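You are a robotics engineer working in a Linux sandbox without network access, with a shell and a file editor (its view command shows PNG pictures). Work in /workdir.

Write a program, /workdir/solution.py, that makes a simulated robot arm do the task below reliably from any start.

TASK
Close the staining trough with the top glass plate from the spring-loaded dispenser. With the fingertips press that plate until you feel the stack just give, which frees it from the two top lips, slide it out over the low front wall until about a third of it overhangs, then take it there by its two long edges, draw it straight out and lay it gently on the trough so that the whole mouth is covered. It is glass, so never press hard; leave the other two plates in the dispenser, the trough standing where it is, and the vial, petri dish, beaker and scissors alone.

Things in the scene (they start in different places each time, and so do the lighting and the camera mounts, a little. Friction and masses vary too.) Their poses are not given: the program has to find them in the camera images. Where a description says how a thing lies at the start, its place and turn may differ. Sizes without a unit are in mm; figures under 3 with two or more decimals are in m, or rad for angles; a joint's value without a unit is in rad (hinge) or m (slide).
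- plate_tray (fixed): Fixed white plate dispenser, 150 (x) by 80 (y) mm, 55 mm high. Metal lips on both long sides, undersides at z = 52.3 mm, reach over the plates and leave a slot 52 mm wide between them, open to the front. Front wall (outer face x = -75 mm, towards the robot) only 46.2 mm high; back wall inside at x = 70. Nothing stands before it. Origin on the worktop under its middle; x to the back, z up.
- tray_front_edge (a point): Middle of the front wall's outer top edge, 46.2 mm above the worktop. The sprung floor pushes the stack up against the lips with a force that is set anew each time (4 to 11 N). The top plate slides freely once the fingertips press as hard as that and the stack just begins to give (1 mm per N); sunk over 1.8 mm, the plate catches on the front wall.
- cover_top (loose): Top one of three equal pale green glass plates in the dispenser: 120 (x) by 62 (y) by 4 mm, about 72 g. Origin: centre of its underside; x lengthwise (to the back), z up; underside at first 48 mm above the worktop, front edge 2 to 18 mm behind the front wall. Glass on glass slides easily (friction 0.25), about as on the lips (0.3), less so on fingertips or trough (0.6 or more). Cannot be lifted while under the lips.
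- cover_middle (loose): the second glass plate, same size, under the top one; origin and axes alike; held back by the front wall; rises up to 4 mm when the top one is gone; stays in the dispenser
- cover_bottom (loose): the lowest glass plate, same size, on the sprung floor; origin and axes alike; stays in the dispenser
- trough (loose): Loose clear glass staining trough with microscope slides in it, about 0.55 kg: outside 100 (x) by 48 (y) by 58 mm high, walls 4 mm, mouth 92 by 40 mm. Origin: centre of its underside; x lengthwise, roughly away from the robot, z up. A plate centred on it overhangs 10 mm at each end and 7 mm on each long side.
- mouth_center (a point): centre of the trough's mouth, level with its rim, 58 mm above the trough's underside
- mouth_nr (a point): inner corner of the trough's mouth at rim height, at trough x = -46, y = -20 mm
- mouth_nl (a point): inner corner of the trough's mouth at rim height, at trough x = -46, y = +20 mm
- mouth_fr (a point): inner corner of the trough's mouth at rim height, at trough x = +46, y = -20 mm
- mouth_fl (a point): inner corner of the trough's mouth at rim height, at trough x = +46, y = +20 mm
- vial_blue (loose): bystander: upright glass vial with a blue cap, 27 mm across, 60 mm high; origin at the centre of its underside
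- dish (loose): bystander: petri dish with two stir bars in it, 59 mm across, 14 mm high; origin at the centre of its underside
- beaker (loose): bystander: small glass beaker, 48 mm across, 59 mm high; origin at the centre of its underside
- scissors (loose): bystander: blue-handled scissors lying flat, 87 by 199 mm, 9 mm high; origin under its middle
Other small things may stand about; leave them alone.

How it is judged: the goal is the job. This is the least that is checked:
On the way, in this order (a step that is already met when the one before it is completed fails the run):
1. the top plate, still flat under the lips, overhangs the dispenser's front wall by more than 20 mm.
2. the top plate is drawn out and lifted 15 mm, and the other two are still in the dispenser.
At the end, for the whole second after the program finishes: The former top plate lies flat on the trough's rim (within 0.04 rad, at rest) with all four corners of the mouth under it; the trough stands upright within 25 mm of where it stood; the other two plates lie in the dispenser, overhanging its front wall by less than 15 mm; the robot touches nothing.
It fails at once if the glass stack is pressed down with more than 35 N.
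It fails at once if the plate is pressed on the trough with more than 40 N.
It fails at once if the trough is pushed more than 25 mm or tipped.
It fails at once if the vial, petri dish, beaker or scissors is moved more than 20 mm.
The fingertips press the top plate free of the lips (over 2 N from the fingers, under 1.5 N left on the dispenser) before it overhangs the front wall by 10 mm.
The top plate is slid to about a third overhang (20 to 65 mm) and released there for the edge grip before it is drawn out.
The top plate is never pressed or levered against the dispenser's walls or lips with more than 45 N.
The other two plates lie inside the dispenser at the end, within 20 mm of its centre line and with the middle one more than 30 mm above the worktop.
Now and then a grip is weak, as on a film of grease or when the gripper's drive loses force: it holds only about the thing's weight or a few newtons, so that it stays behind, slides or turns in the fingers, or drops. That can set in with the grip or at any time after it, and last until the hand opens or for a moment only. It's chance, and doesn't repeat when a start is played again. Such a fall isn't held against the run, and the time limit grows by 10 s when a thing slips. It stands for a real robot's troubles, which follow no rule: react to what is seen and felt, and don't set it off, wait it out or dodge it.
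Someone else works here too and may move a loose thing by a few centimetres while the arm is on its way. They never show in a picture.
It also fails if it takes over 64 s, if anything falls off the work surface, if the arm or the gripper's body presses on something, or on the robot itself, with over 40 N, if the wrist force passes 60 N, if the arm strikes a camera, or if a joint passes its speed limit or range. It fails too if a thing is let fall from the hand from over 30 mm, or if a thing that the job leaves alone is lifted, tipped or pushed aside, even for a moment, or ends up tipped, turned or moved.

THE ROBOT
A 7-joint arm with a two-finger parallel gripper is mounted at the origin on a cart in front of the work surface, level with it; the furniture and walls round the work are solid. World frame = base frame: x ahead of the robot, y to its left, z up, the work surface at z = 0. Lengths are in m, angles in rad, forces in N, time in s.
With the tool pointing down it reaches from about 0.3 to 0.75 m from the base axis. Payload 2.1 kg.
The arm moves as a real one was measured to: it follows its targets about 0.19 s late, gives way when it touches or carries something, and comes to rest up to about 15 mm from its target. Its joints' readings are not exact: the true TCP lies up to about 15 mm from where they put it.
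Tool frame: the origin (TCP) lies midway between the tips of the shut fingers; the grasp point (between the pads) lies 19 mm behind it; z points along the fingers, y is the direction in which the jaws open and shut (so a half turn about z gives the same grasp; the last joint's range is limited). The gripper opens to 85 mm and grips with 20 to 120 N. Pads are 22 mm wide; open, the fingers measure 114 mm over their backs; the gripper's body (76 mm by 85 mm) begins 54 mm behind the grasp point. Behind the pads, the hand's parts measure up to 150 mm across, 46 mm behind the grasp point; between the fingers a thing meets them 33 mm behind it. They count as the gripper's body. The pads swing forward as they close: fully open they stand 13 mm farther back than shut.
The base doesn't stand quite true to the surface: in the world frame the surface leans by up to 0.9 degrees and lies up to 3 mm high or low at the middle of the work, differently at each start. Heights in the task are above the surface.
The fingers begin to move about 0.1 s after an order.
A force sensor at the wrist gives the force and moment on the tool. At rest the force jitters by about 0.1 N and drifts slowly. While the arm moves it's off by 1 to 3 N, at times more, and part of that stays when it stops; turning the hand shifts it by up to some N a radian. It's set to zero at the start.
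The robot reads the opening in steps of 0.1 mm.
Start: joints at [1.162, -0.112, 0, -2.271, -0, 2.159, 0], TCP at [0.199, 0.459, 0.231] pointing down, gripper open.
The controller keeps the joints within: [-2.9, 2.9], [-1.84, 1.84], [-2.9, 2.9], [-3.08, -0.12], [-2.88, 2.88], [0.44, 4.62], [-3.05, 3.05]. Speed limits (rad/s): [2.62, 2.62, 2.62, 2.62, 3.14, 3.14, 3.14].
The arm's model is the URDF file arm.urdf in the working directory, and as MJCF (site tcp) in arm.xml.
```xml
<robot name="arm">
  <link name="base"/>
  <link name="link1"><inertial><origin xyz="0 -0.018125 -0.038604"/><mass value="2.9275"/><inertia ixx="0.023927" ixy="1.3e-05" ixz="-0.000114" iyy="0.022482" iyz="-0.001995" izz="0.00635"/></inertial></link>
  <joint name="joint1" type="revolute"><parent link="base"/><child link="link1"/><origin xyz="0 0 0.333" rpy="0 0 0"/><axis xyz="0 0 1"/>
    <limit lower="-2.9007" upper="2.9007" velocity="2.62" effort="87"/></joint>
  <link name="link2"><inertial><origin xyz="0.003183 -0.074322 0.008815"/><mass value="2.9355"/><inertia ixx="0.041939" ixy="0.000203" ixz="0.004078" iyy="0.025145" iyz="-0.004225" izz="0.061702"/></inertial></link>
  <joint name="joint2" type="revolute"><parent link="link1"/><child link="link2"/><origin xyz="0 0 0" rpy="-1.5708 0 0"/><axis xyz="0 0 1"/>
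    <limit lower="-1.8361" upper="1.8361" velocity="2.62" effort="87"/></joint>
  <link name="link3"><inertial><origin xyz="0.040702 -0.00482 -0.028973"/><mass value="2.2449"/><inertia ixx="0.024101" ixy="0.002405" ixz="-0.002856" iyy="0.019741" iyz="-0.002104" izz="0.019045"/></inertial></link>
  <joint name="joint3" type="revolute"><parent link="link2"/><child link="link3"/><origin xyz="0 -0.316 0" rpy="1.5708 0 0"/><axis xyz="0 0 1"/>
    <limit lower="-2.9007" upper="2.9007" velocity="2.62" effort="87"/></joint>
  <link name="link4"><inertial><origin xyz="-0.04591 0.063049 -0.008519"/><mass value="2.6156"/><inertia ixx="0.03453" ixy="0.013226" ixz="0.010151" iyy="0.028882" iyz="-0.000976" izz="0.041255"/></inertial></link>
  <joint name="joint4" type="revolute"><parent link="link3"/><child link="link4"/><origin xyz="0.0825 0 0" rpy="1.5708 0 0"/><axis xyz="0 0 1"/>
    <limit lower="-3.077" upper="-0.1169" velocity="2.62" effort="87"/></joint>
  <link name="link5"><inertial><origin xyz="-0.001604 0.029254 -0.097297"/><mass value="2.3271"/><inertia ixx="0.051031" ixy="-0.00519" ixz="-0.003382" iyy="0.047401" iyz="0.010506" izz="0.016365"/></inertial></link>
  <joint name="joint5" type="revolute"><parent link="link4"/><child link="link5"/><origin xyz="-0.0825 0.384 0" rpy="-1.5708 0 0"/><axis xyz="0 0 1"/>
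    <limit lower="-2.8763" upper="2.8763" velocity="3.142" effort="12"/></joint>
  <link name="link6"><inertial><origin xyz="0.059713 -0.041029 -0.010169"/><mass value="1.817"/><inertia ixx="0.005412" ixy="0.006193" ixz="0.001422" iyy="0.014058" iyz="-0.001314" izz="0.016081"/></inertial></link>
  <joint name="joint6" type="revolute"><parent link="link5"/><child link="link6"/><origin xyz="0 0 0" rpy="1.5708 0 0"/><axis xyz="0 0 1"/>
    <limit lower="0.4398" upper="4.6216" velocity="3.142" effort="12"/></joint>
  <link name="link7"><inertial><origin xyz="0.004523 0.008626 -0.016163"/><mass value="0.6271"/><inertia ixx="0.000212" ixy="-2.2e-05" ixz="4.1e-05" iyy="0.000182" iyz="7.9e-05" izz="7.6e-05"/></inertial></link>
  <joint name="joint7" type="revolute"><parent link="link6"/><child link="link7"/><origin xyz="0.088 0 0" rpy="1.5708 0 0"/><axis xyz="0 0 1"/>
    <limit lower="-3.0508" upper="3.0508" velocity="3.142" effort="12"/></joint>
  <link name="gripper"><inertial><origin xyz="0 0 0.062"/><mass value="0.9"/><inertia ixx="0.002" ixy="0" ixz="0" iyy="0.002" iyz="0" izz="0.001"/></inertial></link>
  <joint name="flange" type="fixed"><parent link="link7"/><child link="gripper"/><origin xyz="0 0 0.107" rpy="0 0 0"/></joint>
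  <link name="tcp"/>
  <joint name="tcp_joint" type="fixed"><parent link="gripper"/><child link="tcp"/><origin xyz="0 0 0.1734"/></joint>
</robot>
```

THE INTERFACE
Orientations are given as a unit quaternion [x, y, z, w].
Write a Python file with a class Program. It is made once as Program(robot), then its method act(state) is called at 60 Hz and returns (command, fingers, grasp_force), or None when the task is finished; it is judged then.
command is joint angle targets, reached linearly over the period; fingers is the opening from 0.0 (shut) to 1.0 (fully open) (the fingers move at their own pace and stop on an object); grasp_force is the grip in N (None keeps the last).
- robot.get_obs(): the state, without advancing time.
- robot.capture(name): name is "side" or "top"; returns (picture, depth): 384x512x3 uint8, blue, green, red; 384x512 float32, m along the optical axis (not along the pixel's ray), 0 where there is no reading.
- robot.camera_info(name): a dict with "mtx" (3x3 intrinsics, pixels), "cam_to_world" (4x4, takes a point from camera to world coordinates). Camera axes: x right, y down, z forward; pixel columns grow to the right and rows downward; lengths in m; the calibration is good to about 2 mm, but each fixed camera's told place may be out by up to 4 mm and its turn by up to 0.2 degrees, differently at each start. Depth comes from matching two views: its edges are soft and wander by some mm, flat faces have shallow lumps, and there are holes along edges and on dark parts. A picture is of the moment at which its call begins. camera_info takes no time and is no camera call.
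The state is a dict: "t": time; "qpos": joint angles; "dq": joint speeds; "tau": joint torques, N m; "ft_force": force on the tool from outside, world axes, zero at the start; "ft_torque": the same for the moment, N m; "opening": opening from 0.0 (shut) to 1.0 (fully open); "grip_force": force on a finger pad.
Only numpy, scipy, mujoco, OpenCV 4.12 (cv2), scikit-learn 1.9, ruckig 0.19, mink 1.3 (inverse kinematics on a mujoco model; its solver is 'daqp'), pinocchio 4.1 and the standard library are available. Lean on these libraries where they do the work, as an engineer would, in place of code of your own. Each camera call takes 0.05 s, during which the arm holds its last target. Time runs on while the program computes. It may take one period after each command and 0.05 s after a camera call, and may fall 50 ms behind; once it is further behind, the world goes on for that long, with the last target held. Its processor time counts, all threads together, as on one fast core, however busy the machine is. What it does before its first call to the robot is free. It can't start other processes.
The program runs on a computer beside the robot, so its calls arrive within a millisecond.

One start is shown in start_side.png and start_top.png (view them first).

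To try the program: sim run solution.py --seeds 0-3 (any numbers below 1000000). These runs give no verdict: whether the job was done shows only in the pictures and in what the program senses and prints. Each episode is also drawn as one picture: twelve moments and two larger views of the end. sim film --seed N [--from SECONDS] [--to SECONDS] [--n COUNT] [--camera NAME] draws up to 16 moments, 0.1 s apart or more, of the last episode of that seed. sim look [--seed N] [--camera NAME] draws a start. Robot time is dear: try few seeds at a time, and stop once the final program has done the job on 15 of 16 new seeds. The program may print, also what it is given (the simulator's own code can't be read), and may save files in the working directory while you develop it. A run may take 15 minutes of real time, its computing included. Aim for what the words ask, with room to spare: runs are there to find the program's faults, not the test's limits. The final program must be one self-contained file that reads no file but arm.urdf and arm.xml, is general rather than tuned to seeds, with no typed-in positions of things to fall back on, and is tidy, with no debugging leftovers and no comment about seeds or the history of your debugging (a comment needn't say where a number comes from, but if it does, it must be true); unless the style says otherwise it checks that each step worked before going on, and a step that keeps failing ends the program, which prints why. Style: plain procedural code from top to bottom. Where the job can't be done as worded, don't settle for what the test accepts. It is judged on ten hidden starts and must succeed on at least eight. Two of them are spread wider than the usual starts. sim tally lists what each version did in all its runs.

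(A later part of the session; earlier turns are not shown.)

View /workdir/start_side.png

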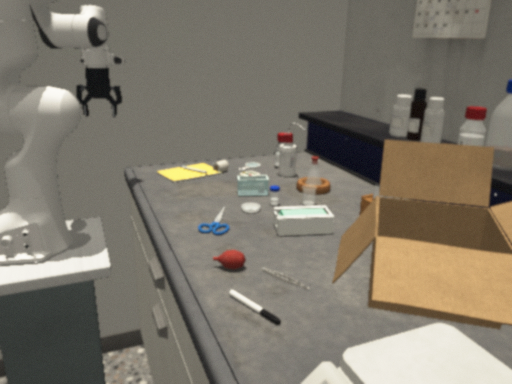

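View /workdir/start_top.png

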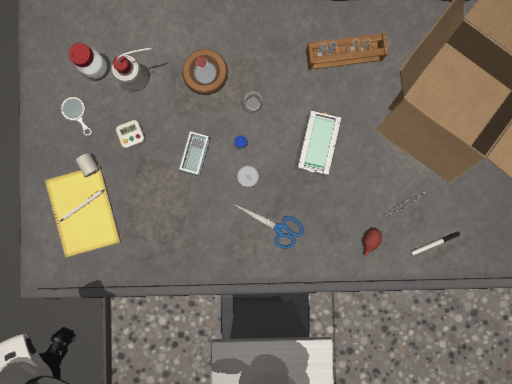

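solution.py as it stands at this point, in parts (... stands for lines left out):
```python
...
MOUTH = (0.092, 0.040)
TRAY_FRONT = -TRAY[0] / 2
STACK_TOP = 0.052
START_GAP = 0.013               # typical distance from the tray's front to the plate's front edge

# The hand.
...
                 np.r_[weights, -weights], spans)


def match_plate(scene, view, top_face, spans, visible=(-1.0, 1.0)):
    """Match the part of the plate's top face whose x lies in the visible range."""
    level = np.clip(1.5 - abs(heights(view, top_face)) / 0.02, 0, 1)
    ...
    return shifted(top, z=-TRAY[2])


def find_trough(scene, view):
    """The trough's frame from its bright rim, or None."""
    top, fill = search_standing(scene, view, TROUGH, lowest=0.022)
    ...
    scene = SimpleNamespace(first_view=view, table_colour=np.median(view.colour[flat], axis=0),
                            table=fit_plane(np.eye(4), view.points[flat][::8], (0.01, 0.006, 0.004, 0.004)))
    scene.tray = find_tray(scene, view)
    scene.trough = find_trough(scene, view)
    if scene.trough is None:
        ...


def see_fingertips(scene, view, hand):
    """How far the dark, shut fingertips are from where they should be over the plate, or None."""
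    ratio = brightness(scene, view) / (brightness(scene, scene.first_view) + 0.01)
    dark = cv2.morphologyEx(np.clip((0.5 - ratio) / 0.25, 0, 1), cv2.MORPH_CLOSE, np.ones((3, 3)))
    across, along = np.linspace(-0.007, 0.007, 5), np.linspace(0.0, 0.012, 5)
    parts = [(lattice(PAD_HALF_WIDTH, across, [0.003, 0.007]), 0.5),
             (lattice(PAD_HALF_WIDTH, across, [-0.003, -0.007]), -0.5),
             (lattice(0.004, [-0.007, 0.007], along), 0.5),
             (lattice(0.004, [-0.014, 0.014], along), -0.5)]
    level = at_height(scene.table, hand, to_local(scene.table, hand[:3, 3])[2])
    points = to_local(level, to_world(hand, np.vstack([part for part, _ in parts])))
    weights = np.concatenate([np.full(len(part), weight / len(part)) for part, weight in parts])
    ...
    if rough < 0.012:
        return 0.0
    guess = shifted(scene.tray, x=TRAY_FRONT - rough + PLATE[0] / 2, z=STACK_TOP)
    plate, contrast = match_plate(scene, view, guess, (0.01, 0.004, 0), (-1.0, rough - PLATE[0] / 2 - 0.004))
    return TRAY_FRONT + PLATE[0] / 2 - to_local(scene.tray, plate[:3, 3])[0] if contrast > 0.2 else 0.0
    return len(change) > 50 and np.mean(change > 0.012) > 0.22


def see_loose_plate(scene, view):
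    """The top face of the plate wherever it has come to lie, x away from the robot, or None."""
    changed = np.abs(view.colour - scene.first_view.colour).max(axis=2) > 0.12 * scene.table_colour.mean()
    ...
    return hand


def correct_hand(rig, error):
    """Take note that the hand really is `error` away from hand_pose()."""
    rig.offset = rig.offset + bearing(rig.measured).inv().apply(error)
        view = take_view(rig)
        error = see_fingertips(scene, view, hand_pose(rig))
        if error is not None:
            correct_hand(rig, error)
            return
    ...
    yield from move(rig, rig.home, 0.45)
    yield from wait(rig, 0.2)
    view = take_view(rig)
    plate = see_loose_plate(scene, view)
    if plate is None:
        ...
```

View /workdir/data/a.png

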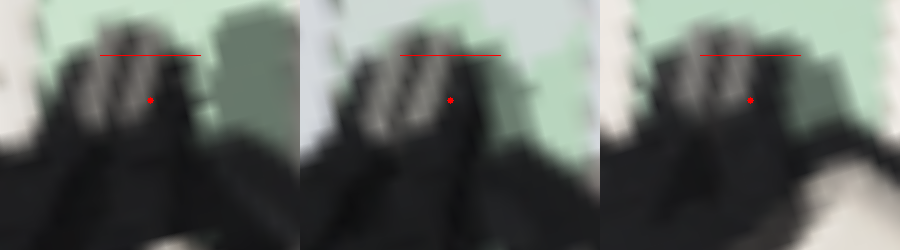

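```bash
cd /workdir; python - <<'E'
s=open('solution.py').read()
a=s.index("    dark = cv2.morphologyEx(");b=s.index("    level = at_height(scene.table, hand")
s=s[:a]+'''    dark = np.clip((0.5 - ratio) / 0.25, 0, 1)
    backs, along = [-0.011, -0.009, 0.009, 0.011], np.linspace(0.003, 0.012, 4)
    parts = [(lattice(PAD_HALF_WIDTH, backs, [0.008, 0.012]), 0.5),
             (lattice(PAD_HALF_WIDTH, np.linspace(-0.012, 0.012, 7), [0.0, -0.005]), -0.5),
             (lattice(0.004, backs, along), 0.5),
             (lattice(0.004, [-0.019, -0.017, 0.017, 0.019], along), -0.5)]
'''+s[b:]
s=s.replace("START_GAP = 0.013 ","START_GAP = 0.018 ").replace("How far the dark, shut fingertips are from where they should be over the plate, or None.","How far the shut fingertips, found by their black backs, are from the hand pose, or None.")
open('solution.py','w').write(s)
E
OMP_NUM_THREADS=1 python dev/t2.py | grep -E 't6|t45'
cat > dev/w.py <<'E'
import sys,pickle,time,os
sys.path.insert(0,'/workdir')
import numpy as np
import solution as S
LOG=[];VIEWS=[];OUT=[];RIG=[None]
def stack():
    f=sys._getframe(2);n=[]
    while f:
        if f.f_code.co_filename.endswith('solution.py') and f.f_code.co_name not in('act','do_job'):n.append(f.f_code.co_name)
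        f=f.f_back
    return '/'.join(n[::-1])
def pr(*a):
    print('%.1f'%RIG[0].state['t'],*a);OUT.append((RIG[0].state['t'],a))
S.print=pr
_t=S.tick
def tick(rig):
    r=_t(rig);LOG.append(dict(rig.state,ref=rig.reference.copy(),meas=rig.measured.copy(),hand=S.hand_pose(rig),F=rig.force.copy(),press=rig.press,tag=stack(),integ=rig.integral.copy(),qr=rig.ik.q.copy()));return r
S.tick=tick
_v=S.take_view
def tv(rig,name='top'):
    v=_v(rig,name);VIEWS.append((rig.state['t'],name,stack(),v.colour.astype(np.float16),v.depth.astype(np.float32),v.mtx,v.camera,S.hand_pose(rig)));return v
S.take_view=tv
SC=[]
def wrap(n,fmt):
    f=getattr(S,n)
    def g(*a):
        r=f(*a);pr('   ',n,fmt(r,a));return r
    setattr(S,n,g)
np.set_printoptions(precision=1,suppress=True,linewidth=200)
wrap('survey',lambda r,a:(SC.append(r),S.pose_vector(r.tray)*1e3)[1])
wrap('find_trough',lambda r,a:None if r is None else S.pose_vector(r)*1e3)
wrap('correct_hand',lambda r,a:(a[1]*1e3,a[0].offset*1e3))
wrap('see_droop',lambda r,a:'%.3f'%r)
wrap('match_plate',lambda r,a:(S.to_local(a[2],r[0][:3,3])*1e3,'%.2f'%r[1]))
wrap('see_loose_plate',lambda r,a:None if r is None else S.pose_vector(r)*1e3)
class Program(S.Program):
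    def __init__(s,r):
        super().__init__(r);RIG[0]=s.rig
    def act(s,st):
        try: r=super().act(st)
        except Exception:
            s.dump();raise
        if r is None or (st['t']>63 and not hasattr(s,'d')): s.d=1;s.dump()
        return r
    def dump(s):
        n='/workdir/data/w_%d_%d.pkl'%tuple(SC[0].tray[:2,3]*1e3);pickle.dump((LOG,VIEWS,SC[0],OUT),open(n,'wb'));print(n)
E
time sim run dev/w.py --seeds 0,3
```

View /workdir/data/a.png

```text
    match 0.80t6 [-8.5  3.7 -0. ]
    match 0.57t45 [-19.7  23.9  -0. ]
    match 0.74t6 [-14.8   0.2   0. ]
    match 0.66t45 [-14.8   0.6   0. ]
    match 0.86t6 [-8.3  3.2 -0. ]
    match 0.51t45 [-8.5  4.5 -0. ]
seed 0: ran (33.23 s, 0.82 s of it while the program computed)
  peaks (forces smoothed over 0.04 s; joint_speed as a share of its limit): {'wrist_N': 11.24, 'joint_speed': 0.58}
  printed:
    0.0     find_trough [ 547.3 -135.2    3.  -200.     2.3    7.5]
    0.0     survey [ 673.6   81.9    4.6 -294.     3.     7.3]
    3.0     correct_hand (array([-7.9,  5.5,  0. ]), array([-7.2,  6.4,  0. ]))
    10.4     correct_hand (array([ 0.4,  0.1, -3.1]), array([-6.8,  6.4, -3. ]))
    10.4 The stack gives at 11.1 N.
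    15.2     match_plate (array([-1.1, -0.3, -0. ]), '0.89')
    15.2 The plate overhangs by 39 mm.
    18.7     correct_hand (array([-0.1, -0.4, -0. ]), array([-7. ,  6.1, -3. ]))
    21.4     see_droop -0.019
    21.4     match_plate (array([ 1.2, -1.1,  0. ]), '0.89')
    21.4     correct_hand (array([-0.3, -1.1, -0. ]), array([-7.6,  5.1, -3. ]))
    24.1     find_trough [ 547.3 -135.2    3.  -200.     2.3    7.5]
    24.1     see_droop 0.026
    24.1     match_plate (array([-2. , -0.8,  0. ]), '0.78')
    24.1     correct_hand (array([-0.2, -0.8, -0. ]), array([-7.5,  4.3, -3. ]))
    29.3 The plate rests +1 mm from the expected height.
    31.5     match_plate (array([ 0.8,  1.7, -0. ]), '0.90')
    31.5 The plate covers the mouth with 9 mm to spare.
    /workdir/data/w_673_81.pkl
seed 3: ran (33.17 s, 0.72 s of it while the program computed)
  peaks (forces smoothed over 0.04 s; joint_speed as a share of its limit): {'wrist_N': 10.74, 'joint_speed': 0.67}
  printed:
    0.0     find_trough [ 560.6  190.3   -2.9 -308.   -13.     6.2]
    0.0     survey [ 589.4 -138.2   -3.1   50.   -14.3    1.3]
    2.9     correct_hand (array([-6. ,  6.3, -0.1]), array([-7.3,  4.8, -0.1]))
    9.2     correct_hand (array([ 0.4, -0.5, -4.3]), array([-6.8,  4.4, -4.4]))
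    9.2 The stack gives at 10.0 N.
    14.2     match_plate (array([ 0.5, -3.2, -0. ]), '0.85')
    14.2 The plate overhangs by 40 mm.
    17.7     correct_hand (array([-0. ,  0.5,  0. ]), array([-6.9,  4.9, -4.4]))
    20.5     see_droop -0.010
    20.5     match_plate (array([ 6.5, -2.3, -0. ]), '0.84')
    20.5     correct_hand (array([ 0.1, -2.3, -0. ]), array([-6. ,  2.7, -4.4]))
    24.3     find_trough [ 560.9  190.2   -2.9 -304.   -13.     6.2]
    24.3     see_droop 0.067
    24.3     match_plate (array([-1.1, -4. , -0. ]), '0.73')
    24.3     correct_hand (array([-1.2, -3.8, -0. ]), array([-8.9,  0. , -4.5]))
    29.2 The plate rests +3 mm from the expected height.
    31.4     match_plate (array([0.3, 1.7, 0. ]), '0.86')
    31.4 The plate covers the mouth with 9 mm to spare.
    /workdir/data/w_589_-138.pkl
seed 0 drawn, picture: /workdir/pics/film_12_0.png
seed 3 drawn, picture: /workdir/pics/film_12_3.png
2 run

real	1m19.238s
user	0m0.041s
sys	0m0.004s
```

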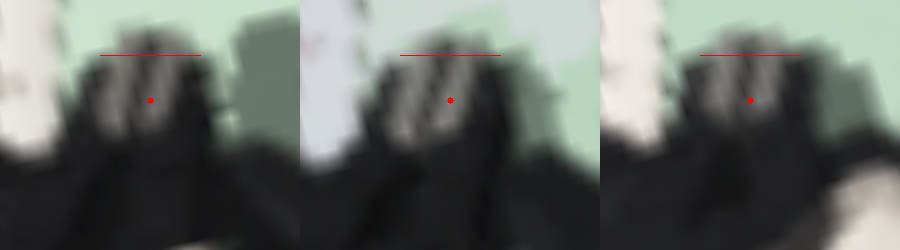

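View /workdir/pics/film_12_3.png

```bash
cd /workdir; cat > dev/show.py <<'E'
import sys,pickle;sys.path.insert(0,'.')
from solution import *
np.set_printoptions(precision=1,suppress=True,linewidth=200)
LOG,VIEWS,sc,OUT=pickle.load(open(sys.argv[1],'rb'))
t0,t1,n=(float(sys.argv[2]),float(sys.argv[3]),int(sys.argv[4])) if len(sys.argv)>2 else (0,0,1)
last=None
for k,l in enumerate(LOG):
    if (t0<=l['t']<=t1 and k%n==0):
        F=sc.tray if any(w in l['tag'] for w in('slide','draw','locate','overhang')) else sc.trough
        print('%.2f'%l['t'],l['tag'][-34:].ljust(34),to_local(F,l['hand'][:3,3])*1e3,(l['meas'][:3,3]-l['ref'][:3])@F[:3,:3]*1e3,l['F']@F[:3,:3],l['press'] and '%.1f'%l['press'],'%.1f %.0f'%(l['opening']*85,l['grip_force']),(pose_vector(l['meas'])-l['ref'])[3:]*1e3)
ims=[]
for t,name,tag,col,dep,K,T,hand in VIEWS[1:]:
    p=(to_local(T,hand[:3,3]+[.06,0,-.02])@K.T);u,v=(p[:2]/p[2]).astype(int);im=cv2.copyMakeBorder(col.astype(np.uint8),70,70,70,70,0)[v:v+140,u+15:u+125]
    im=cv2.resize(im,None,fx=3,fy=3,interpolation=cv2.INTER_CUBIC);cv2.putText(im,'%.1f %s'%(t,tag.split('/')[-1]),(2,14),0,.5,(0,255,255));ims.append(im)
while len(ims)%5:ims.append(ims[0]*0)
cv2.imwrite('data/a.png',np.vstack([np.hstack(ims[i:i+5]) for i in range(0,len(ims),5)]))
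E
python dev/show.py data/w_589_-138.pkl 2.5 33 12
```

View /workdir/data/a.png

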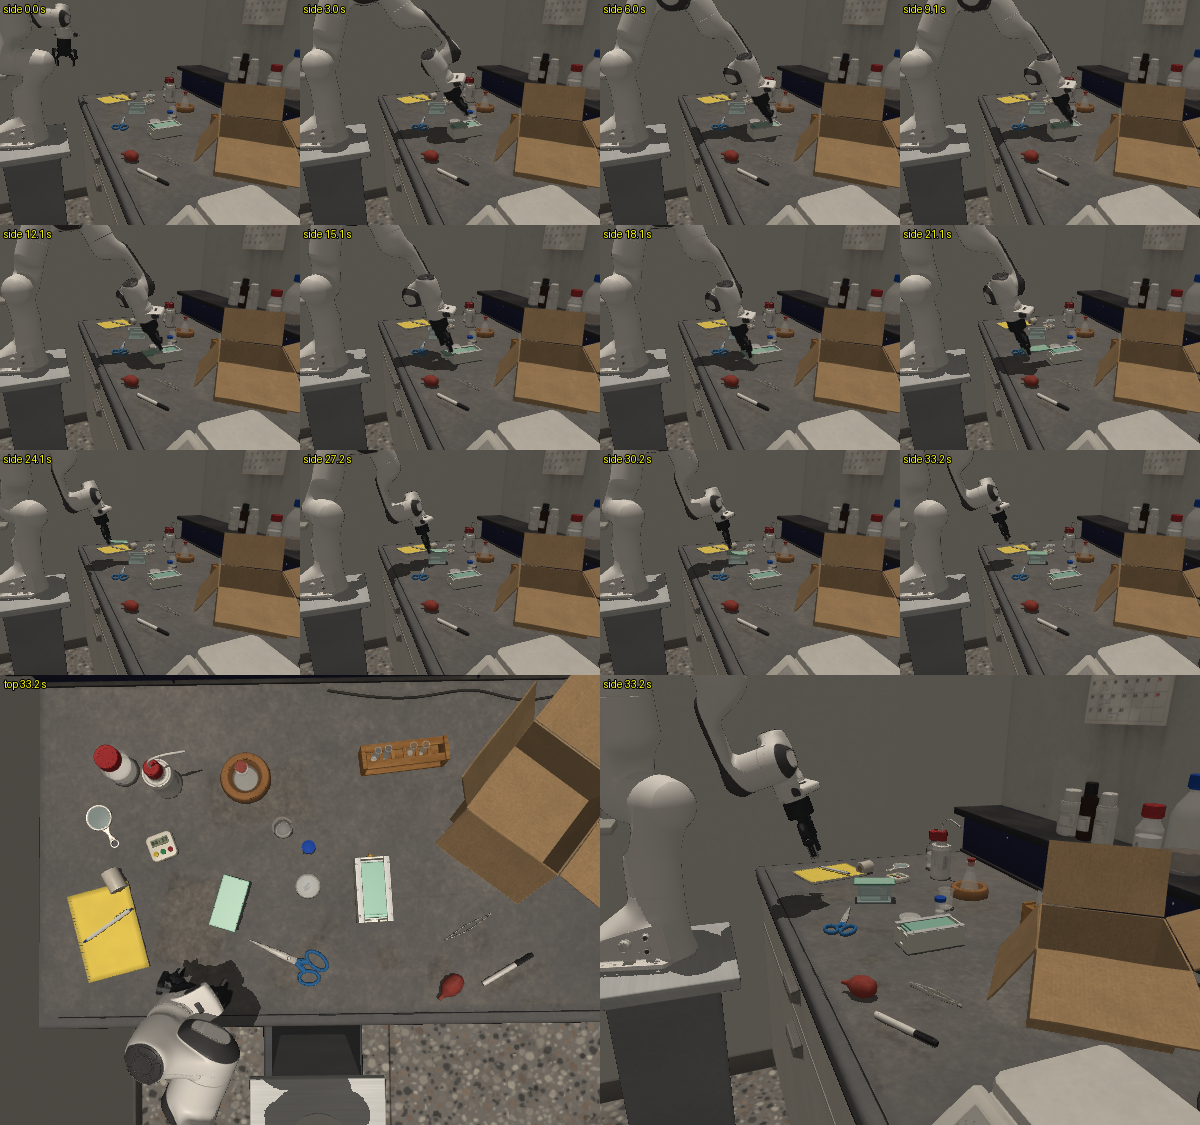

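```text
2.58 locate_fingertips/settle/wait      [ 9.3 -9.5 94.1] [-5.7 -9.5 -5.9] [-1.6 -1.8 -0.4] None 0.0 0 [-4.6  4.7 -5. ]
2.77 locate_fingertips/settle           [15.1  0.2 96.8] [ 0.1  0.2 -3.2] [ 0.6 -0.1  0.1] None 0.0 0 [ 5.1  2.2 -0.5]
3.08 ide_plate_out/press_and_slide/move [ 11.7   9.6 100.1] [1.8 3.1 0.6] [-0.2 -0.5 -0. ] None 0.0 0 [ 7.2 -6.3  0.3]
3.27 ide_plate_out/press_and_slide/move [14.7  8.4 99.5] [-3.9  4.6  7.7] [-0.8 -0.2  0.2] None 0.0 0 [ 12.2 -44.1  -5.7]
3.48 ide_plate_out/press_and_slide/move [24.1  3.1 86. ] [-5.5  2.5  3.7] [-0.9  0.3  0.1] None 0.0 0 [ 13.8 -44.1  -5.5]
3.67 te_out/press_and_slide/settle/wait [33.5  1.1 80.6] [ 2.1  1.  -0.2] [ 0.6 -0.9  0.7] None 0.0 0 [ 9.9 -3.2 -6.5]
3.88 te_out/press_and_slide/settle/wait [33.8  0.1 79.1] [ 2.4  0.1 -1.7] [-0.2 -0.7 -0.3] None 0.0 0 [ 3.1  0.5 -3. ]
4.08 e_plate_out/press_and_slide/settle [33.4 -0.3 80.7] [ 2.  -0.4 -0.1] [ 0.  -0.5  0. ] None 0.0 0 [-0.5 -2.8 -2.8]
4.28 e_plate_out/press_and_slide/settle [33.8  0.2 81.9] [2.5 0.1 1.2] [ 0.2 -0.2  0. ] None 0.0 0 [ 0.8 -4.8 -4.3]
4.47 e_plate_out/press_and_slide/settle [33.3  0.  81.7] [ 1.9 -0.   0.9] [-0.2 -0.2  0.1] None 0.0 0 [ 1.  -3.8 -4.4]
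4.67 s_and_slide/lower_until_touch/move [32.6 -0.2 81.3] [ 1.3 -0.2  1. ] [-0.1  0.1  0.1] None 0.0 0 [ 0.7 -2.4 -3.6]
4.88 s_and_slide/lower_until_touch/move [31.9  0.4 80.6] [0.6 0.3 3. ] [ 0.   0.3 -0.2] None 0.0 0 [ 0.3 -1.8 -1.2]
5.08 s_and_slide/lower_until_touch/move [30.3  1.7 76.9] [-1.   1.7  2.6] [ 0.5 -0.3 -0.1] None 0.0 0 [0.5 1.5 2.2]
5.28 s_and_slide/lower_until_touch/move [28.8  3.7 71.1] [-2.4  3.6 -0.1] [ 0.3 -0.6 -0.1] None 0.0 0 [1.  7.  6.3]
5.47 s_and_slide/lower_until_touch/move [29.2  4.1 67.6] [-2.   4.  -0.4] [ 0.1  0.  -0. ] None 0.0 0 [1.2 7.4 7.5]
5.67 s_and_slide/lower_until_touch/move [29.8  2.8 65.1] [-1.3  2.8  0.3] [ 0.2 -0.1  0.1] None 0.0 0 [0.8 5.6 5.9]
5.88 s_and_slide/lower_until_touch/move [30.1  1.7 62.3] [-1.   1.6  0.8] [ 0.1  0.  -0.1] None 0.0 0 [0.5 4.3 4. ]
6.08 slide/press_until_stack_gives/wait [30.8  1.2 61.4] [-0.3  1.2  1.4] [-0.5 -0.   0.8] 2.5 -0.0 1 [0.6 1.2 2.1]
6.28 slide/press_until_stack_gives/wait [30.8  1.2 61.1] [-0.3  1.2  0.7] [-1.5  0.7  3.7] 2.5 -0.0 2 [0.3 0.9 1.6]
6.47 _and_slide/press_until_stack_gives [30.8  1.2 61.2] [-0.3  1.2 -0.2] [-1.6  0.7  3.6] 2.6 -0.0 2 [0.3 0.9 1.6]
6.67 _and_slide/press_until_stack_gives [30.9  1.2 61.2] [-0.2  1.2 -0.6] [-1.6  0.7  3.3] 3.3 -0.0 2 [1.6 1.  0.9]
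6.88 _and_slide/press_until_stack_gives [30.9  1.2 61.2] [-0.2  1.2 -0.3] [-1.7  0.7  3.5] 4.0 -0.0 2 [2.8 1.2 0.3]
7.08 _and_slide/press_until_stack_gives [30.9  1.2 61.1] [-0.2  1.2 -0. ] [-1.6  0.8  4.2] 4.7 -0.0 2 [2.7 1.3 0.4]
7.28 _and_slide/press_until_stack_gives [30.9  1.2 61.1] [-0.2  1.2  0.3] [-1.5  0.9  4.9] 5.4 -0.0 3 [2.5 1.4 0.5]
7.47 _and_slide/press_until_stack_gives [30.9  1.2 61. ] [-0.2  1.2  0.6] [-1.7  1.1  5.7] 6.1 -0.0 3 [2.4 1.5 0.5]
7.67 _and_slide/press_until_stack_gives [30.9  1.2 60.9] [-0.2  1.2  0.8] [-1.8  1.1  6.4] 6.8 -0.0 3 [2.3 1.6 0.5]
7.88 _and_slide/press_until_stack_gives [30.9  1.2 60.7] [-0.2  1.1  0.8] [-2.   1.3  7.2] 7.5 -0.0 4 [2.3 1.7 0.5]
8.07 _and_slide/press_until_stack_gives [31.   1.2 60.5] [-0.1  1.1  0.9] [-2.1  1.5  7.9] 8.2 -0.0 4 [2.3 1.8 0.6]
8.28 _and_slide/press_until_stack_gives [31.   1.1 60.3] [-0.1  1.1  1. ] [-2.3  1.7  8.5] 8.9 -0.0 4 [2.2 2.  0.6]
8.47 _and_slide/press_until_stack_gives [31.   1.1 60.1] [-0.   1.1  1.1] [-2.2  1.8  9.3] 9.6 -0.0 5 [2.2 2.2 0.5]
8.68 _and_slide/press_until_stack_gives [31.   1.  59.9] [-0.   1.   1.2] [-2.2  2.3  9.7] 10.3 -0.0 5 [0.  2.1 1.5]
8.88 slide/press_until_stack_gives/wait [31.2  0.8 59.4] [0.1 0.8 1.1] [-2.3  2.1 10.1] 10.0 -0.0 5 [-3.8  1.9  3.3]
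9.07 slide/press_until_stack_gives/wait [31.5  0.5 59.5] [0.4 0.4 1.2] [-2.   2.2 10. ] 10.0 -0.0 5 [-4.7  1.   2.7]
9.28 ide_plate_out/press_and_slide/move [31.8 -0.1 55.2] [0.5 0.3 1.2] [-2.1  2.2  9.9] 10.0 -0.0 5 [-4.   0.9  2.2]
9.47 ide_plate_out/press_and_slide/move [31.5 -0.3 55.1] [2.7 0.2 1. ] [ 0.5  2.9 10.1] 10.0 -0.0 5 [-4.   0.2  2.3]
9.68 ide_plate_out/press_and_slide/move [30.6 -1.4 56.2] [ 6.7 -0.9  2.2] [2.2 1.9 9. ] 10.0 -0.0 4 [-3.2 -5.1 -1.9]
9.88 ide_plate_out/press_and_slide/move [27.6 -1.7 56.3] [ 8.8 -1.3  3.6] [3.4 1.  8.2] 10.0 -0.0 4 [-2.3 -7.8 -2.4]
10.07 ide_plate_out/press_and_slide/move [23.2 -2.3 56.3] [ 9.3 -1.9  4.9] [3.4 2.1 8.2] 10.0 -0.0 4 [-2.3 -9.5 -1.5]
10.28 ide_plate_out/press_and_slide/move [17.9 -2.6 56.3] [ 9.1 -2.3  6. ] [3.8 1.  8.7] 10.0 -0.0 4 [ -2.1 -10.3  -0.8]
10.47 ide_plate_out/press_and_slide/move [12.6 -2.6 56.2] [ 8.8 -2.3  6.8] [2.8 1.2 8.6] 10.0 -0.0 5 [ -1.6 -10.4  -0.8]
10.68 ide_plate_out/press_and_slide/move [ 7.1 -2.6 56. ] [ 8.2 -2.3  7.4] [3.1 1.1 8.5] 10.0 -0.0 5 [ -1.  -10.   -1.1]
10.88 ide_plate_out/press_and_slide/move [ 1.5 -2.5 55.9] [ 7.6 -2.3  8.1] [3.3 1.5 9. ] 10.0 -0.0 5 [-0.5 -9.6 -1.7]
11.07 ide_plate_out/press_and_slide/move [-4.  -2.5 55.6] [ 7.1 -2.2  8.3] [3.1 1.3 9.3] 10.0 -0.0 5 [-0.  -9.3 -2.1]
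11.28 ide_plate_out/press_and_slide/move [-9.6 -2.4 55.5] [ 6.5 -2.2  8.8] [3.1 1.2 9.2] 10.0 -0.0 5 [ 0.5 -8.8 -2.7]
11.47 ide_plate_out/press_and_slide/move [-15.3  -2.4  55.4] [ 5.9 -2.2  9.2] [2.9 1.  9.2] 10.0 -0.0 5 [ 0.9 -8.2 -3.5]
11.68 ide_plate_out/press_and_slide/move [-20.9  -2.3  55.2] [ 5.1 -2.2  9.5] [3.4 0.7 9.2] 10.0 -0.0 5 [ 1.3 -7.6 -4.2]
11.88 ide_plate_out/press_and_slide/move [-25.6  -2.3  55. ] [ 2.6 -2.2  9.9] [3. 1. 9.] 10.0 -0.0 5 [ 1.5 -6.5 -4.1]
12.07 ide_plate_out/press_and_slide/wait [-26.4  -2.2  54.9] [ 1.9 -2.1 10.3] [3.1 0.6 9.4] 10.0 -0.0 5 [ 1.5 -5.6 -4. ]
12.28 ut/look_at_overhang/step_back/move [-26.7  -2.2  54.7] [ 1.4 -2.1 -0. ] [3.2 0.6 9.7] None -0.0 5 [ 1.5 -5.  -3.8]
12.47 ut/look_at_overhang/step_back/move [-27.   -2.2  60.9] [ 0.7 -1.6 -1.5] [ 1.2 -0.2 -0.2] None 0.0 0 [ 8.1  3.4 -7.3]
12.68 ut/look_at_overhang/step_back/move [-31.8  -2.9  76.4] [-5.3 -1.2 -7.1] [-0.   0.1 -0. ] None 0.0 0 [  8.4   8.8 -12.1]
12.88 ut/look_at_overhang/step_back/move [-31.9  -4.7  91.5] [-5.7 -2.6  1.9] [-0.2 -0.2  0.6] None 0.0 0 [ 4.7  7.1 -8.5]
13.07 ut/look_at_overhang/step_back/move [-32.2  -4.6  91.7] [ 0.3 -2.6  1.6] [ 0.2 -0.  -0.1] None 10.8 0 [ 3.   3.4 -5.4]
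13.28 ut/look_at_overhang/step_back/move [-50.   -4.9  89.9] [17.1 -3.4 -2.6] [ 0.4 -0.9 -0.7] None 40.6 0 [-4.4 -5.9 -3. ]
13.47 ut/look_at_overhang/step_back/move [-99.2  -4.7  93.1] [23.3 -3.9 -3.2] [ 1.3 -0.4  0.3] None 69.7 0 [ -1.4 -13.1  -6.9]
13.68 ut/look_at_overhang/step_back/move [-153.6   -1.8   96.2] [11.  -1.7 -2.9] [-0.9 -1.1 -0.4] None 84.9 0 [ 0.2 -4.1 -4.3]
13.88 ut/look_at_overhang/step_back/move [-181.     1.7   97.9] [-4.1  1.7 -2. ] [-1.2 -0.9 -0.1] None 84.9 0 [0.8 6.6 1. ]
14.07 ut/look_at_overhang/step_back/wait [-182.8    2.8   99. ] [-5.8  2.7 -1. ] [-0.1  0.1 -0. ] None 84.9 0 [0.9 6.5 2.7]
14.38 draw_plate_out/move                [-182.     2.3   98.4] [-6.9  2.3 -0.7] [ 0.1  0.1 -0.2] None 84.9 0 [0.3 6.9 3.5]
14.57 draw_plate_out/move                [-172.6    2.2   93.3] [-21.1   2.1   5.5] [-1.4 -0.4  0.4] None 84.9 0 [2.9 5.6 6.8]
14.78 draw_plate_out/move                [-135.5    3.9   77.7] [-23.3   3.8   9. ] [-0.5  0.9  0.6] None 84.9 0 [ 3.8  2.2 13.8]
14.97 draw_plate_out/move                [-99.4   3.5  62.5] [-8.2  3.4  4. ] [ 0.9  0.2 -0.6] None 84.9 0 [2.6 3.4 9.8]
15.18 draw_plate_out/settle/wait         [-91.2   2.3  57.8] [-1.3  2.2 -0.2] [ 0.6 -0.1  0.1] None 84.9 0 [0.2 4.8 5.8]
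15.38 draw_plate_out/settle              [-91.2   2.2  57. ] [-1.2  2.2 -0.9] [ 0.1  0.  -0. ] None 84.9 0 [0.6 5.3 4.5]
15.57 draw_plate_out/settle              [-90.7   1.9  57.1] [-0.8  1.9 -0.8] [ 0.3 -0.1 -0.2] None 84.9 0 [0.8 4.4 3.3]
15.78 w_plate_out/lower_until_touch/move [-90.5   1.4  57.3] [-0.5  1.3  0.3] [0.1 0.  0.1] None 84.9 0 [0.2 3.4 2.4]
15.97 w_plate_out/lower_until_touch/move [-90.7   0.9  54. ] [-0.7  0.8  3.4] [ 0.3 -0.3  0.2] None 84.9 0 [-3.1  4.2  2.1]
16.18 w_plate_out/lower_until_touch/move [-91.5  -0.   46. ] [-1.4 -0.1  3.4] [-0.3 -0.1 -0.2] None 84.9 0 [-5.1  4.4  2.6]
16.38 w_plate_out/lower_until_touch/move [-91.5  -0.5  38. ] [-1.2 -0.5  2.9] [-0.2 -0.4  0.1] None 84.9 0 [-4.9  3.8  1.5]
16.57 w_plate_out/lower_until_touch/move [-90.9  -0.   32.8] [-0.6 -0.1 -0.2] [-0.2 -0.1 -0.2] None 84.9 0 [-3.2  3.2  0.4]
16.77 draw_plate_out/settle/wait         [-90.2  -0.   32.7] [ 0.1 -0.1 -0.2] [-0.  -0.1 -0. ] None 84.9 0 [-1.8  2.  -0.6]
16.98 draw_plate_out/close_on_plate      [-89.8  -0.2  32.9] [ 0.5 -0.2 -0. ] [-0.1  0.2  0.1] None 84.9 0 [-1.3  1.2 -0.9]
17.18 draw_plate_out/close_on_plate      [-89.9  -0.2  32.9] [ 0.4 -0.2 -0. ] [-0.   0.1 -0.1] None 75.1 0 [-0.9  1.1 -1. ]
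17.38 ut/close_on_plate/set_fingers/wait [-89.9  -0.2  32.9] [ 0.4 -0.2 -0. ] [-0.  -0.3  0.1] None 64.0 1 [-0.7  1.  -1. ]
17.57 ut/close_on_plate/set_fingers/wait [-89.9  -0.5  33.1] [ 0.4 -0.5 -0.4] [-2.7 -0.3  2.5] None 60.8 32 [-2.   0.3 -0.9]
17.77 draw_plate_out/move                [-89.9  -0.   33.3] [ 0.8 -0.5 -0.3] [-2.  -0.4  0.7] None 60.8 32 [-2. -0. -1.]
17.98 draw_plate_out/move                [-90.1  -0.1  33.6] [ 6.2 -0.6  0.4] [ 4.9 -1.2 -4.1] None 60.6 34 [-1.9 -0.7 -1.1]
18.18 draw_plate_out/move                [-92.4  -0.4  33.6] [12.9 -0.8  2. ] [ 6.9 -0.8 -4.3] None 60.6 34 [ 1.1 -7.2 -0. ]
18.38 draw_plate_out/move                [-98.7  -0.2  33.5] [15.6 -0.6  2.6] [ 6.8  0.2 -2.8] None 60.6 34 [  2.6 -11.5  -1.2]
18.57 draw_plate_out/move                [-107.8    0.5   33.3] [15.5  0.2  2.8] [ 6.8 -0.  -1.9] None 60.6 35 [  1.1 -11.9  -2. ]
18.77 draw_plate_out/move                [-117.6    1.2   32.9] [14.7  1.   3.3] [ 5.8  0.1 -2.2] None 60.6 35 [  1.7 -11.5  -0.9]
18.98 draw_plate_out/move                [-127.7    1.    33. ] [13.5  0.8  3.8] [ 6.4  0.4 -1.7] None 60.6 35 [  2.8 -11.4  -1.6]
19.18 draw_plate_out/move                [-138.3    0.1   32.7] [11.9 -0.   3.8] [ 6.   0.  -2.1] None 60.6 35 [  2.2 -10.2  -2.6]
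19.38 draw_plate_out/move                [-150.7   -1.7   32.9] [ 8.5 -1.9  4.1] [ 5.2 -0.2 -0.6] None 60.6 34 [-0.3 -8.3 -4.5]
19.57 draw_plate_out/move                [-159.7   -1.6   32.6] [ 8.4 -1.7  3.9] [ 6.1 -0.2 -1.1] None 60.6 34 [-0.9 -7.8 -3.7]
19.77 draw_plate_out/move                [-178.2   -1.6   28.5] [-1.2 -1.7 -0.1] [ 0.6 -0.4  1.1] None 60.6 34 [-1.7  6.3 -3.2]
19.98 draw_plate_out/move                [-192.2   -1.9   26.3] [-7.3 -2.  -2.3] [-1.1 -0.3 -0.3] None 60.6 34 [-2.3 13.9 -2.6]
20.18 draw_plate_out/move                [-196.1   -1.2   26.2] [-9.4 -1.3 -2.4] [-0.2 -0.  -1. ] None 60.6 34 [-0.9 13.7 -1.8]
20.38 draw_plate_out/wait                [-195.3   -0.6   26.3] [-8.5 -0.7 -2.3] [-0.2  0.1 -0.8] None 60.6 34 [-0.6 12.2  0.3]
20.68 carry_to_trough/move               [ -54.  -374.1   27.5] [-5.1 -2.4 -1.5] [ 0.1 -0.1 -0.9] None 60.6 34 [ 1.7  7.9 -0.4]
20.88 carry_to_trough/move               [ -52.9 -373.2   30.9] [ -2.7  -0.9 -14.5] [ 0.4 -0.  -1.7] None 60.6 34 [ 3.8  6.1 -1.2]
21.07 carry_to_trough/move               [ -54.2 -376.4   57.9] [ -1.2  -2.7 -21.7] [-0.7 -0.1 -1.7] None 60.6 34 [ 6.1 -2.  -6.8]
21.27 carry_to_trough/move               [ -54.9 -375.1   90.1] [-0.5 -0.6 -8. ] [-0.5  1.4 -0.1] None 60.6 34 [ 8.4 -7.4 -3.7]
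21.48 carry_to_trough/move               [ -55.5 -377.7  100.5] [-0.9 -4.   1.6] [0.1 0.2 0.1] None 60.6 34 [ 4.1  2.6 -2.6]
21.68 carry_to_trough/move               [ -61.1 -369.3   97.8] [ -1.5 -13.8  -1.7] [ 0.1 -1.5 -0.4] None 60.6 34 [17.5  6.6  0.3]
21.88 carry_to_trough/move               [ -69.7 -333.2   98. ] [  2.5 -24.7  -3.3] [ 1.1 -1.1 -0.2] None 60.6 34 [33.9  4.9 -3.1]
22.07 carry_to_trough/move               [ -84.3 -276.1   99.8] [  3.4 -24.8  -3.7] [ 0.4  0.4 -2. ] None 60.6 34 [36.6  4.4  6.2]
22.27 carry_to_trough/move               [-100.1 -216.8  103.2] [  3.1 -22.6  -2.4] [-0.7  0.3 -0.3] None 60.6 34 [41.3  1.  10.9]
22.48 carry_to_trough/move               [-115.8 -164.7  106.7] [  2.6 -27.7  -1. ] [-0.8 -0.7  0.9] None 60.6 34 [39.9  6.1 10.1]
22.68 carry_to_trough/move               [-129.6 -110.6  111.2] [  4.  -30.8   1.4] [ 0.5 -0.3  0.7] None 60.6 34 [37.9 10.4  5.7]
22.88 carry_to_trough/move               [-142.7  -56.7  115.7] [  4.6 -29.1   3.9] [-0.  -0.1 -1.1] None 60.6 34 [31.5  6.5 -0.3]
23.07 carry_to_trough/move               [-151.6  -18.   119.4] [  2.5 -16.2   6.6] [ 0.2  1.9 -0.9] None 60.6 34 [18.9 -0.7 -0.3]
23.27 carry_to_trough/settle/wait        [-150.8   -6.8  120.6] [ 3.9 -7.5  7.7] [0.2 0.4 0.2] None 60.6 34 [ 0.5 -8.  -5.1]
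23.48 carry_to_trough/settle/wait        [-152.6   -1.7  110.2] [ 2.1 -2.4 -2.7] [ 0.1  0.7 -1.5] None 60.6 34 [-5.3 -3.2 -1.9]
23.68 carry_to_trough/settle             [-152.6   -1.   108.6] [ 2.  -1.7 -4.3] [ 0.3  0.1 -0.8] None 60.6 34 [-6.1  4.9 -0.5]
23.88 carry_to_trough/settle             [-152.9    1.4  110.5] [ 1.7  0.7 -2.4] [ 0.7  0.3 -0.7] None 60.6 34 [-6.1  1.7  3.2]
24.07 carry_to_trough/settle             [-155.5    4.2  113.3] [-0.8  3.5  0.4] [ 0.2  0.7 -0.7] None 60.6 34 [-0.9 -1.8  4. ]
24.65 carry_to_trough/move               [-154.    -2.6  114.5] [0.6 0.8 1.6] [ 0.1  0.3 -0.6] None 60.6 34 [-7.  -3.3  5. ]
24.85 carry_to_trough/move               [-152.7   -3.7  114.2] [-8.3 -0.6  3.3] [-0.7  0.4 -0.6] None 60.6 34 [-8.5 -3.1  3.9]
25.05 carry_to_trough/move               [-127.5   -7.3  108.2] [-22.2  -5.2   4.9] [-0.8  1.1  0.3] None 60.6 34 [-10.1  -0.6  -8.3]
25.25 carry_to_trough/move               [-79.4  -4.9  99. ] [-19.   -4.3   4.4] [ 0.9  0.9 -1. ] None 60.6 34 [ -8.   -0.1 -11.6]
25.45 carry_to_trough/move               [-45.1  -1.5  92.8] [-3.2 -1.4  1.8] [ 1.2  0.9 -0.3] None 60.6 34 [-4.  -1.8 -8.1]
25.65 carry_to_trough/move               [-39.5  -0.5  91. ] [ 1.7 -0.5  0.6] [ 0.2 -0.  -0.7] None 60.6 34 [-2.4 -1.3 -4.4]
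25.85 carry_to_trough/move               [-40.   -0.   86.6] [ 1.2 -0.1  6.3] [0.6 0.1 0.5] None 60.6 34 [-1.   2.1 -1.2]
26.05 carry_to_trough/move               [-43.   -0.4  71. ] [-1.8 -0.4  2.9] [-0.   0.3 -1.7] None 60.6 34 [ 3.   5.9 -3.3]
26.25 carry_to_trough/settle/wait        [-43.7   0.2  65. ] [-2.5  0.3 -1.9] [ 0.   0.3 -1. ] None 60.6 34 [ 2.7  6.2 -2.4]
26.45 carry_to_trough/settle/wait        [-41.9   0.3  66. ] [-0.7  0.3 -0.9] [ 0.4  0.2 -0.7] None 60.6 34 [ 1.5  3.5 -0.3]
26.75 lay_plate_on_trough/move           [-41.3   0.2  66.3] [-0.1  0.2 -0.1] [-0.3 -0.   0.1] None 60.6 34 [1.  2.2 0.2]
26.95 lay_plate_on_trough/move           [-41.2  -0.   65.5] [-0.  -0.   1.9] [-0.2  0.  -0. ] None 60.6 34 [ 0.8  0.9 -0.3]
27.15 lay_plate_on_trough/move           [-41.5  -0.3  62.1] [-0.3 -0.3  1.4] [-0.3 -0.2 -0.1] None 60.6 34 [ 0.7  1.3 -0.8]
27.35 lay_plate_on_trough/move           [-41.6  -0.2  58.7] [-0.4 -0.2  1. ] [-0.6  0.  -0. ] None 60.6 34 [ 0.6  1.4 -0.8]
27.55 lay_plate_on_trough/move           [-41.5   0.   55.8] [-0.2  0.1  1.1] [-0.4 -0.1 -0.5] None 60.6 34 [ 0.5  1.1 -0.5]
27.75 lay_plate_on_trough/move           [-41.3   0.   52.9] [-0.1  0.1  1.2] [-0.2 -0.5  0.3] None 60.6 34 [ 0.2  0.8 -0. ]
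27.95 lay_plate_on_trough/move           [-41.1  -0.2  50. ] [ 0.2 -0.1  1.3] [ 0.   0.1 -0.3] None 60.6 34 [-0.   0.7  0.2]
28.15 lay_plate_on_trough/move           [-41.1  -0.2  47. ] [ 0.2 -0.1  1.3] [-0.  -0.3 -0.3] None 60.6 34 [-0.   0.7  0.2]
28.35 lay_plate_on_trough/wait           [-40.5   0.4  45.4] [0.8 0.4 2.4] [-0.5 -0.2  1.5] 4.0 60.6 35 [-0.5 -1.5  1.9]
28.55 lay_plate_on_trough/wait           [-40.3   0.5  45.3] [1.  0.6 2.4] [-1.1 -0.7  5.1] 4.0 60.6 35 [-0.5 -2.4  2.3]
28.75 lay_plate_on_trough/wait           [-40.3   0.5  45.3] [1.  0.6 1.6] [-1.1 -0.8  5. ] 4.0 60.6 35 [-0.5 -2.4  2.3]
28.95 lay_plate_on_trough/wait           [-40.3   0.6  45.3] [1.  0.6 0.1] [-1.2 -0.8  4.9] 1.0 60.6 35 [-0.5 -2.4  2.3]
29.15 lay_plate_on_trough/wait           [-40.2   0.7  45.5] [ 1.1  0.7 -0.9] [-0.3  0.   1. ] 1.0 60.6 34 [-1.8 -2.3  3. ]
29.35 y_plate_on_trough/set_fingers/wait [-40.    0.9  45.9] [1.2 0.9 0.4] [-0.6 -0.6  2.6] None 66.4 0 [-1.9 -2.3  3.3]
29.55 y_plate_on_trough/set_fingers/wait [-39.5   1.5  47.4] [1.8 1.5 1.9] [-0.3 -0.2  0.9] None 80.0 0 [-2.  -4.5  5. ]
29.75 trough_is_covered/step_back/move   [-39.4   1.6  47.7] [ 1.7  1.5 -1.5] [-0.1 -0.   0.6] None 80.0 0 [-1.4 -4.1  4.8]
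29.95 trough_is_covered/step_back/move   [-38.    3.6  60.7] [ 1.7  2.5 -9.5] [ 1.  -0.4  0.8] None 80.0 0 [-1.7 -3.7  7.8]
30.15 trough_is_covered/step_back/move   [-35.8   4.   82.7] [3.2 2.3 0.3] [-0.   0.3  2. ] None 80.0 0 [-1.8 -6.8  8.1]
30.35 trough_is_covered/step_back/move   [-36.7   2.4  85.3] [4.3 0.7 2. ] [-0.3 -0.7  1. ] None 81.4 0 [-0.7 -5.3  5.2]
30.55 trough_is_covered/step_back/move   [-48.8   3.   87.7] [17.   1.5 -5.3] [ 1.5 -0.5 -0.5] None 84.9 0 [4.4 2.9 4.4]
30.75 trough_is_covered/step_back/move   [-91.7   5.  102.5] [22.6  4.2 -9.5] [ 1.1 -0.2  1.8] None 84.9 0 [7.8 6.7 4. ]
30.95 trough_is_covered/step_back/move   [-141.3    3.4  120.6] [10.4  3.2 -6.1] [-0.9 -0.3  1.3] None 84.9 0 [8.3 5.6 1.4]
31.15 trough_is_covered/step_back/move   [-160.6   -1.8  129.1] [-0.6 -1.8 -0.9] [-1.2 -0.3  1.5] None 84.9 0 [ 4.3  0.9 -1.2]
31.35 trough_is_covered/step_back/wait   [-161.    -3.4  129.9] [-1.  -3.4 -0.1] [-0.1 -0.1  0.8] None 84.9 0 [ 2.2  0.4 -3.8]
```

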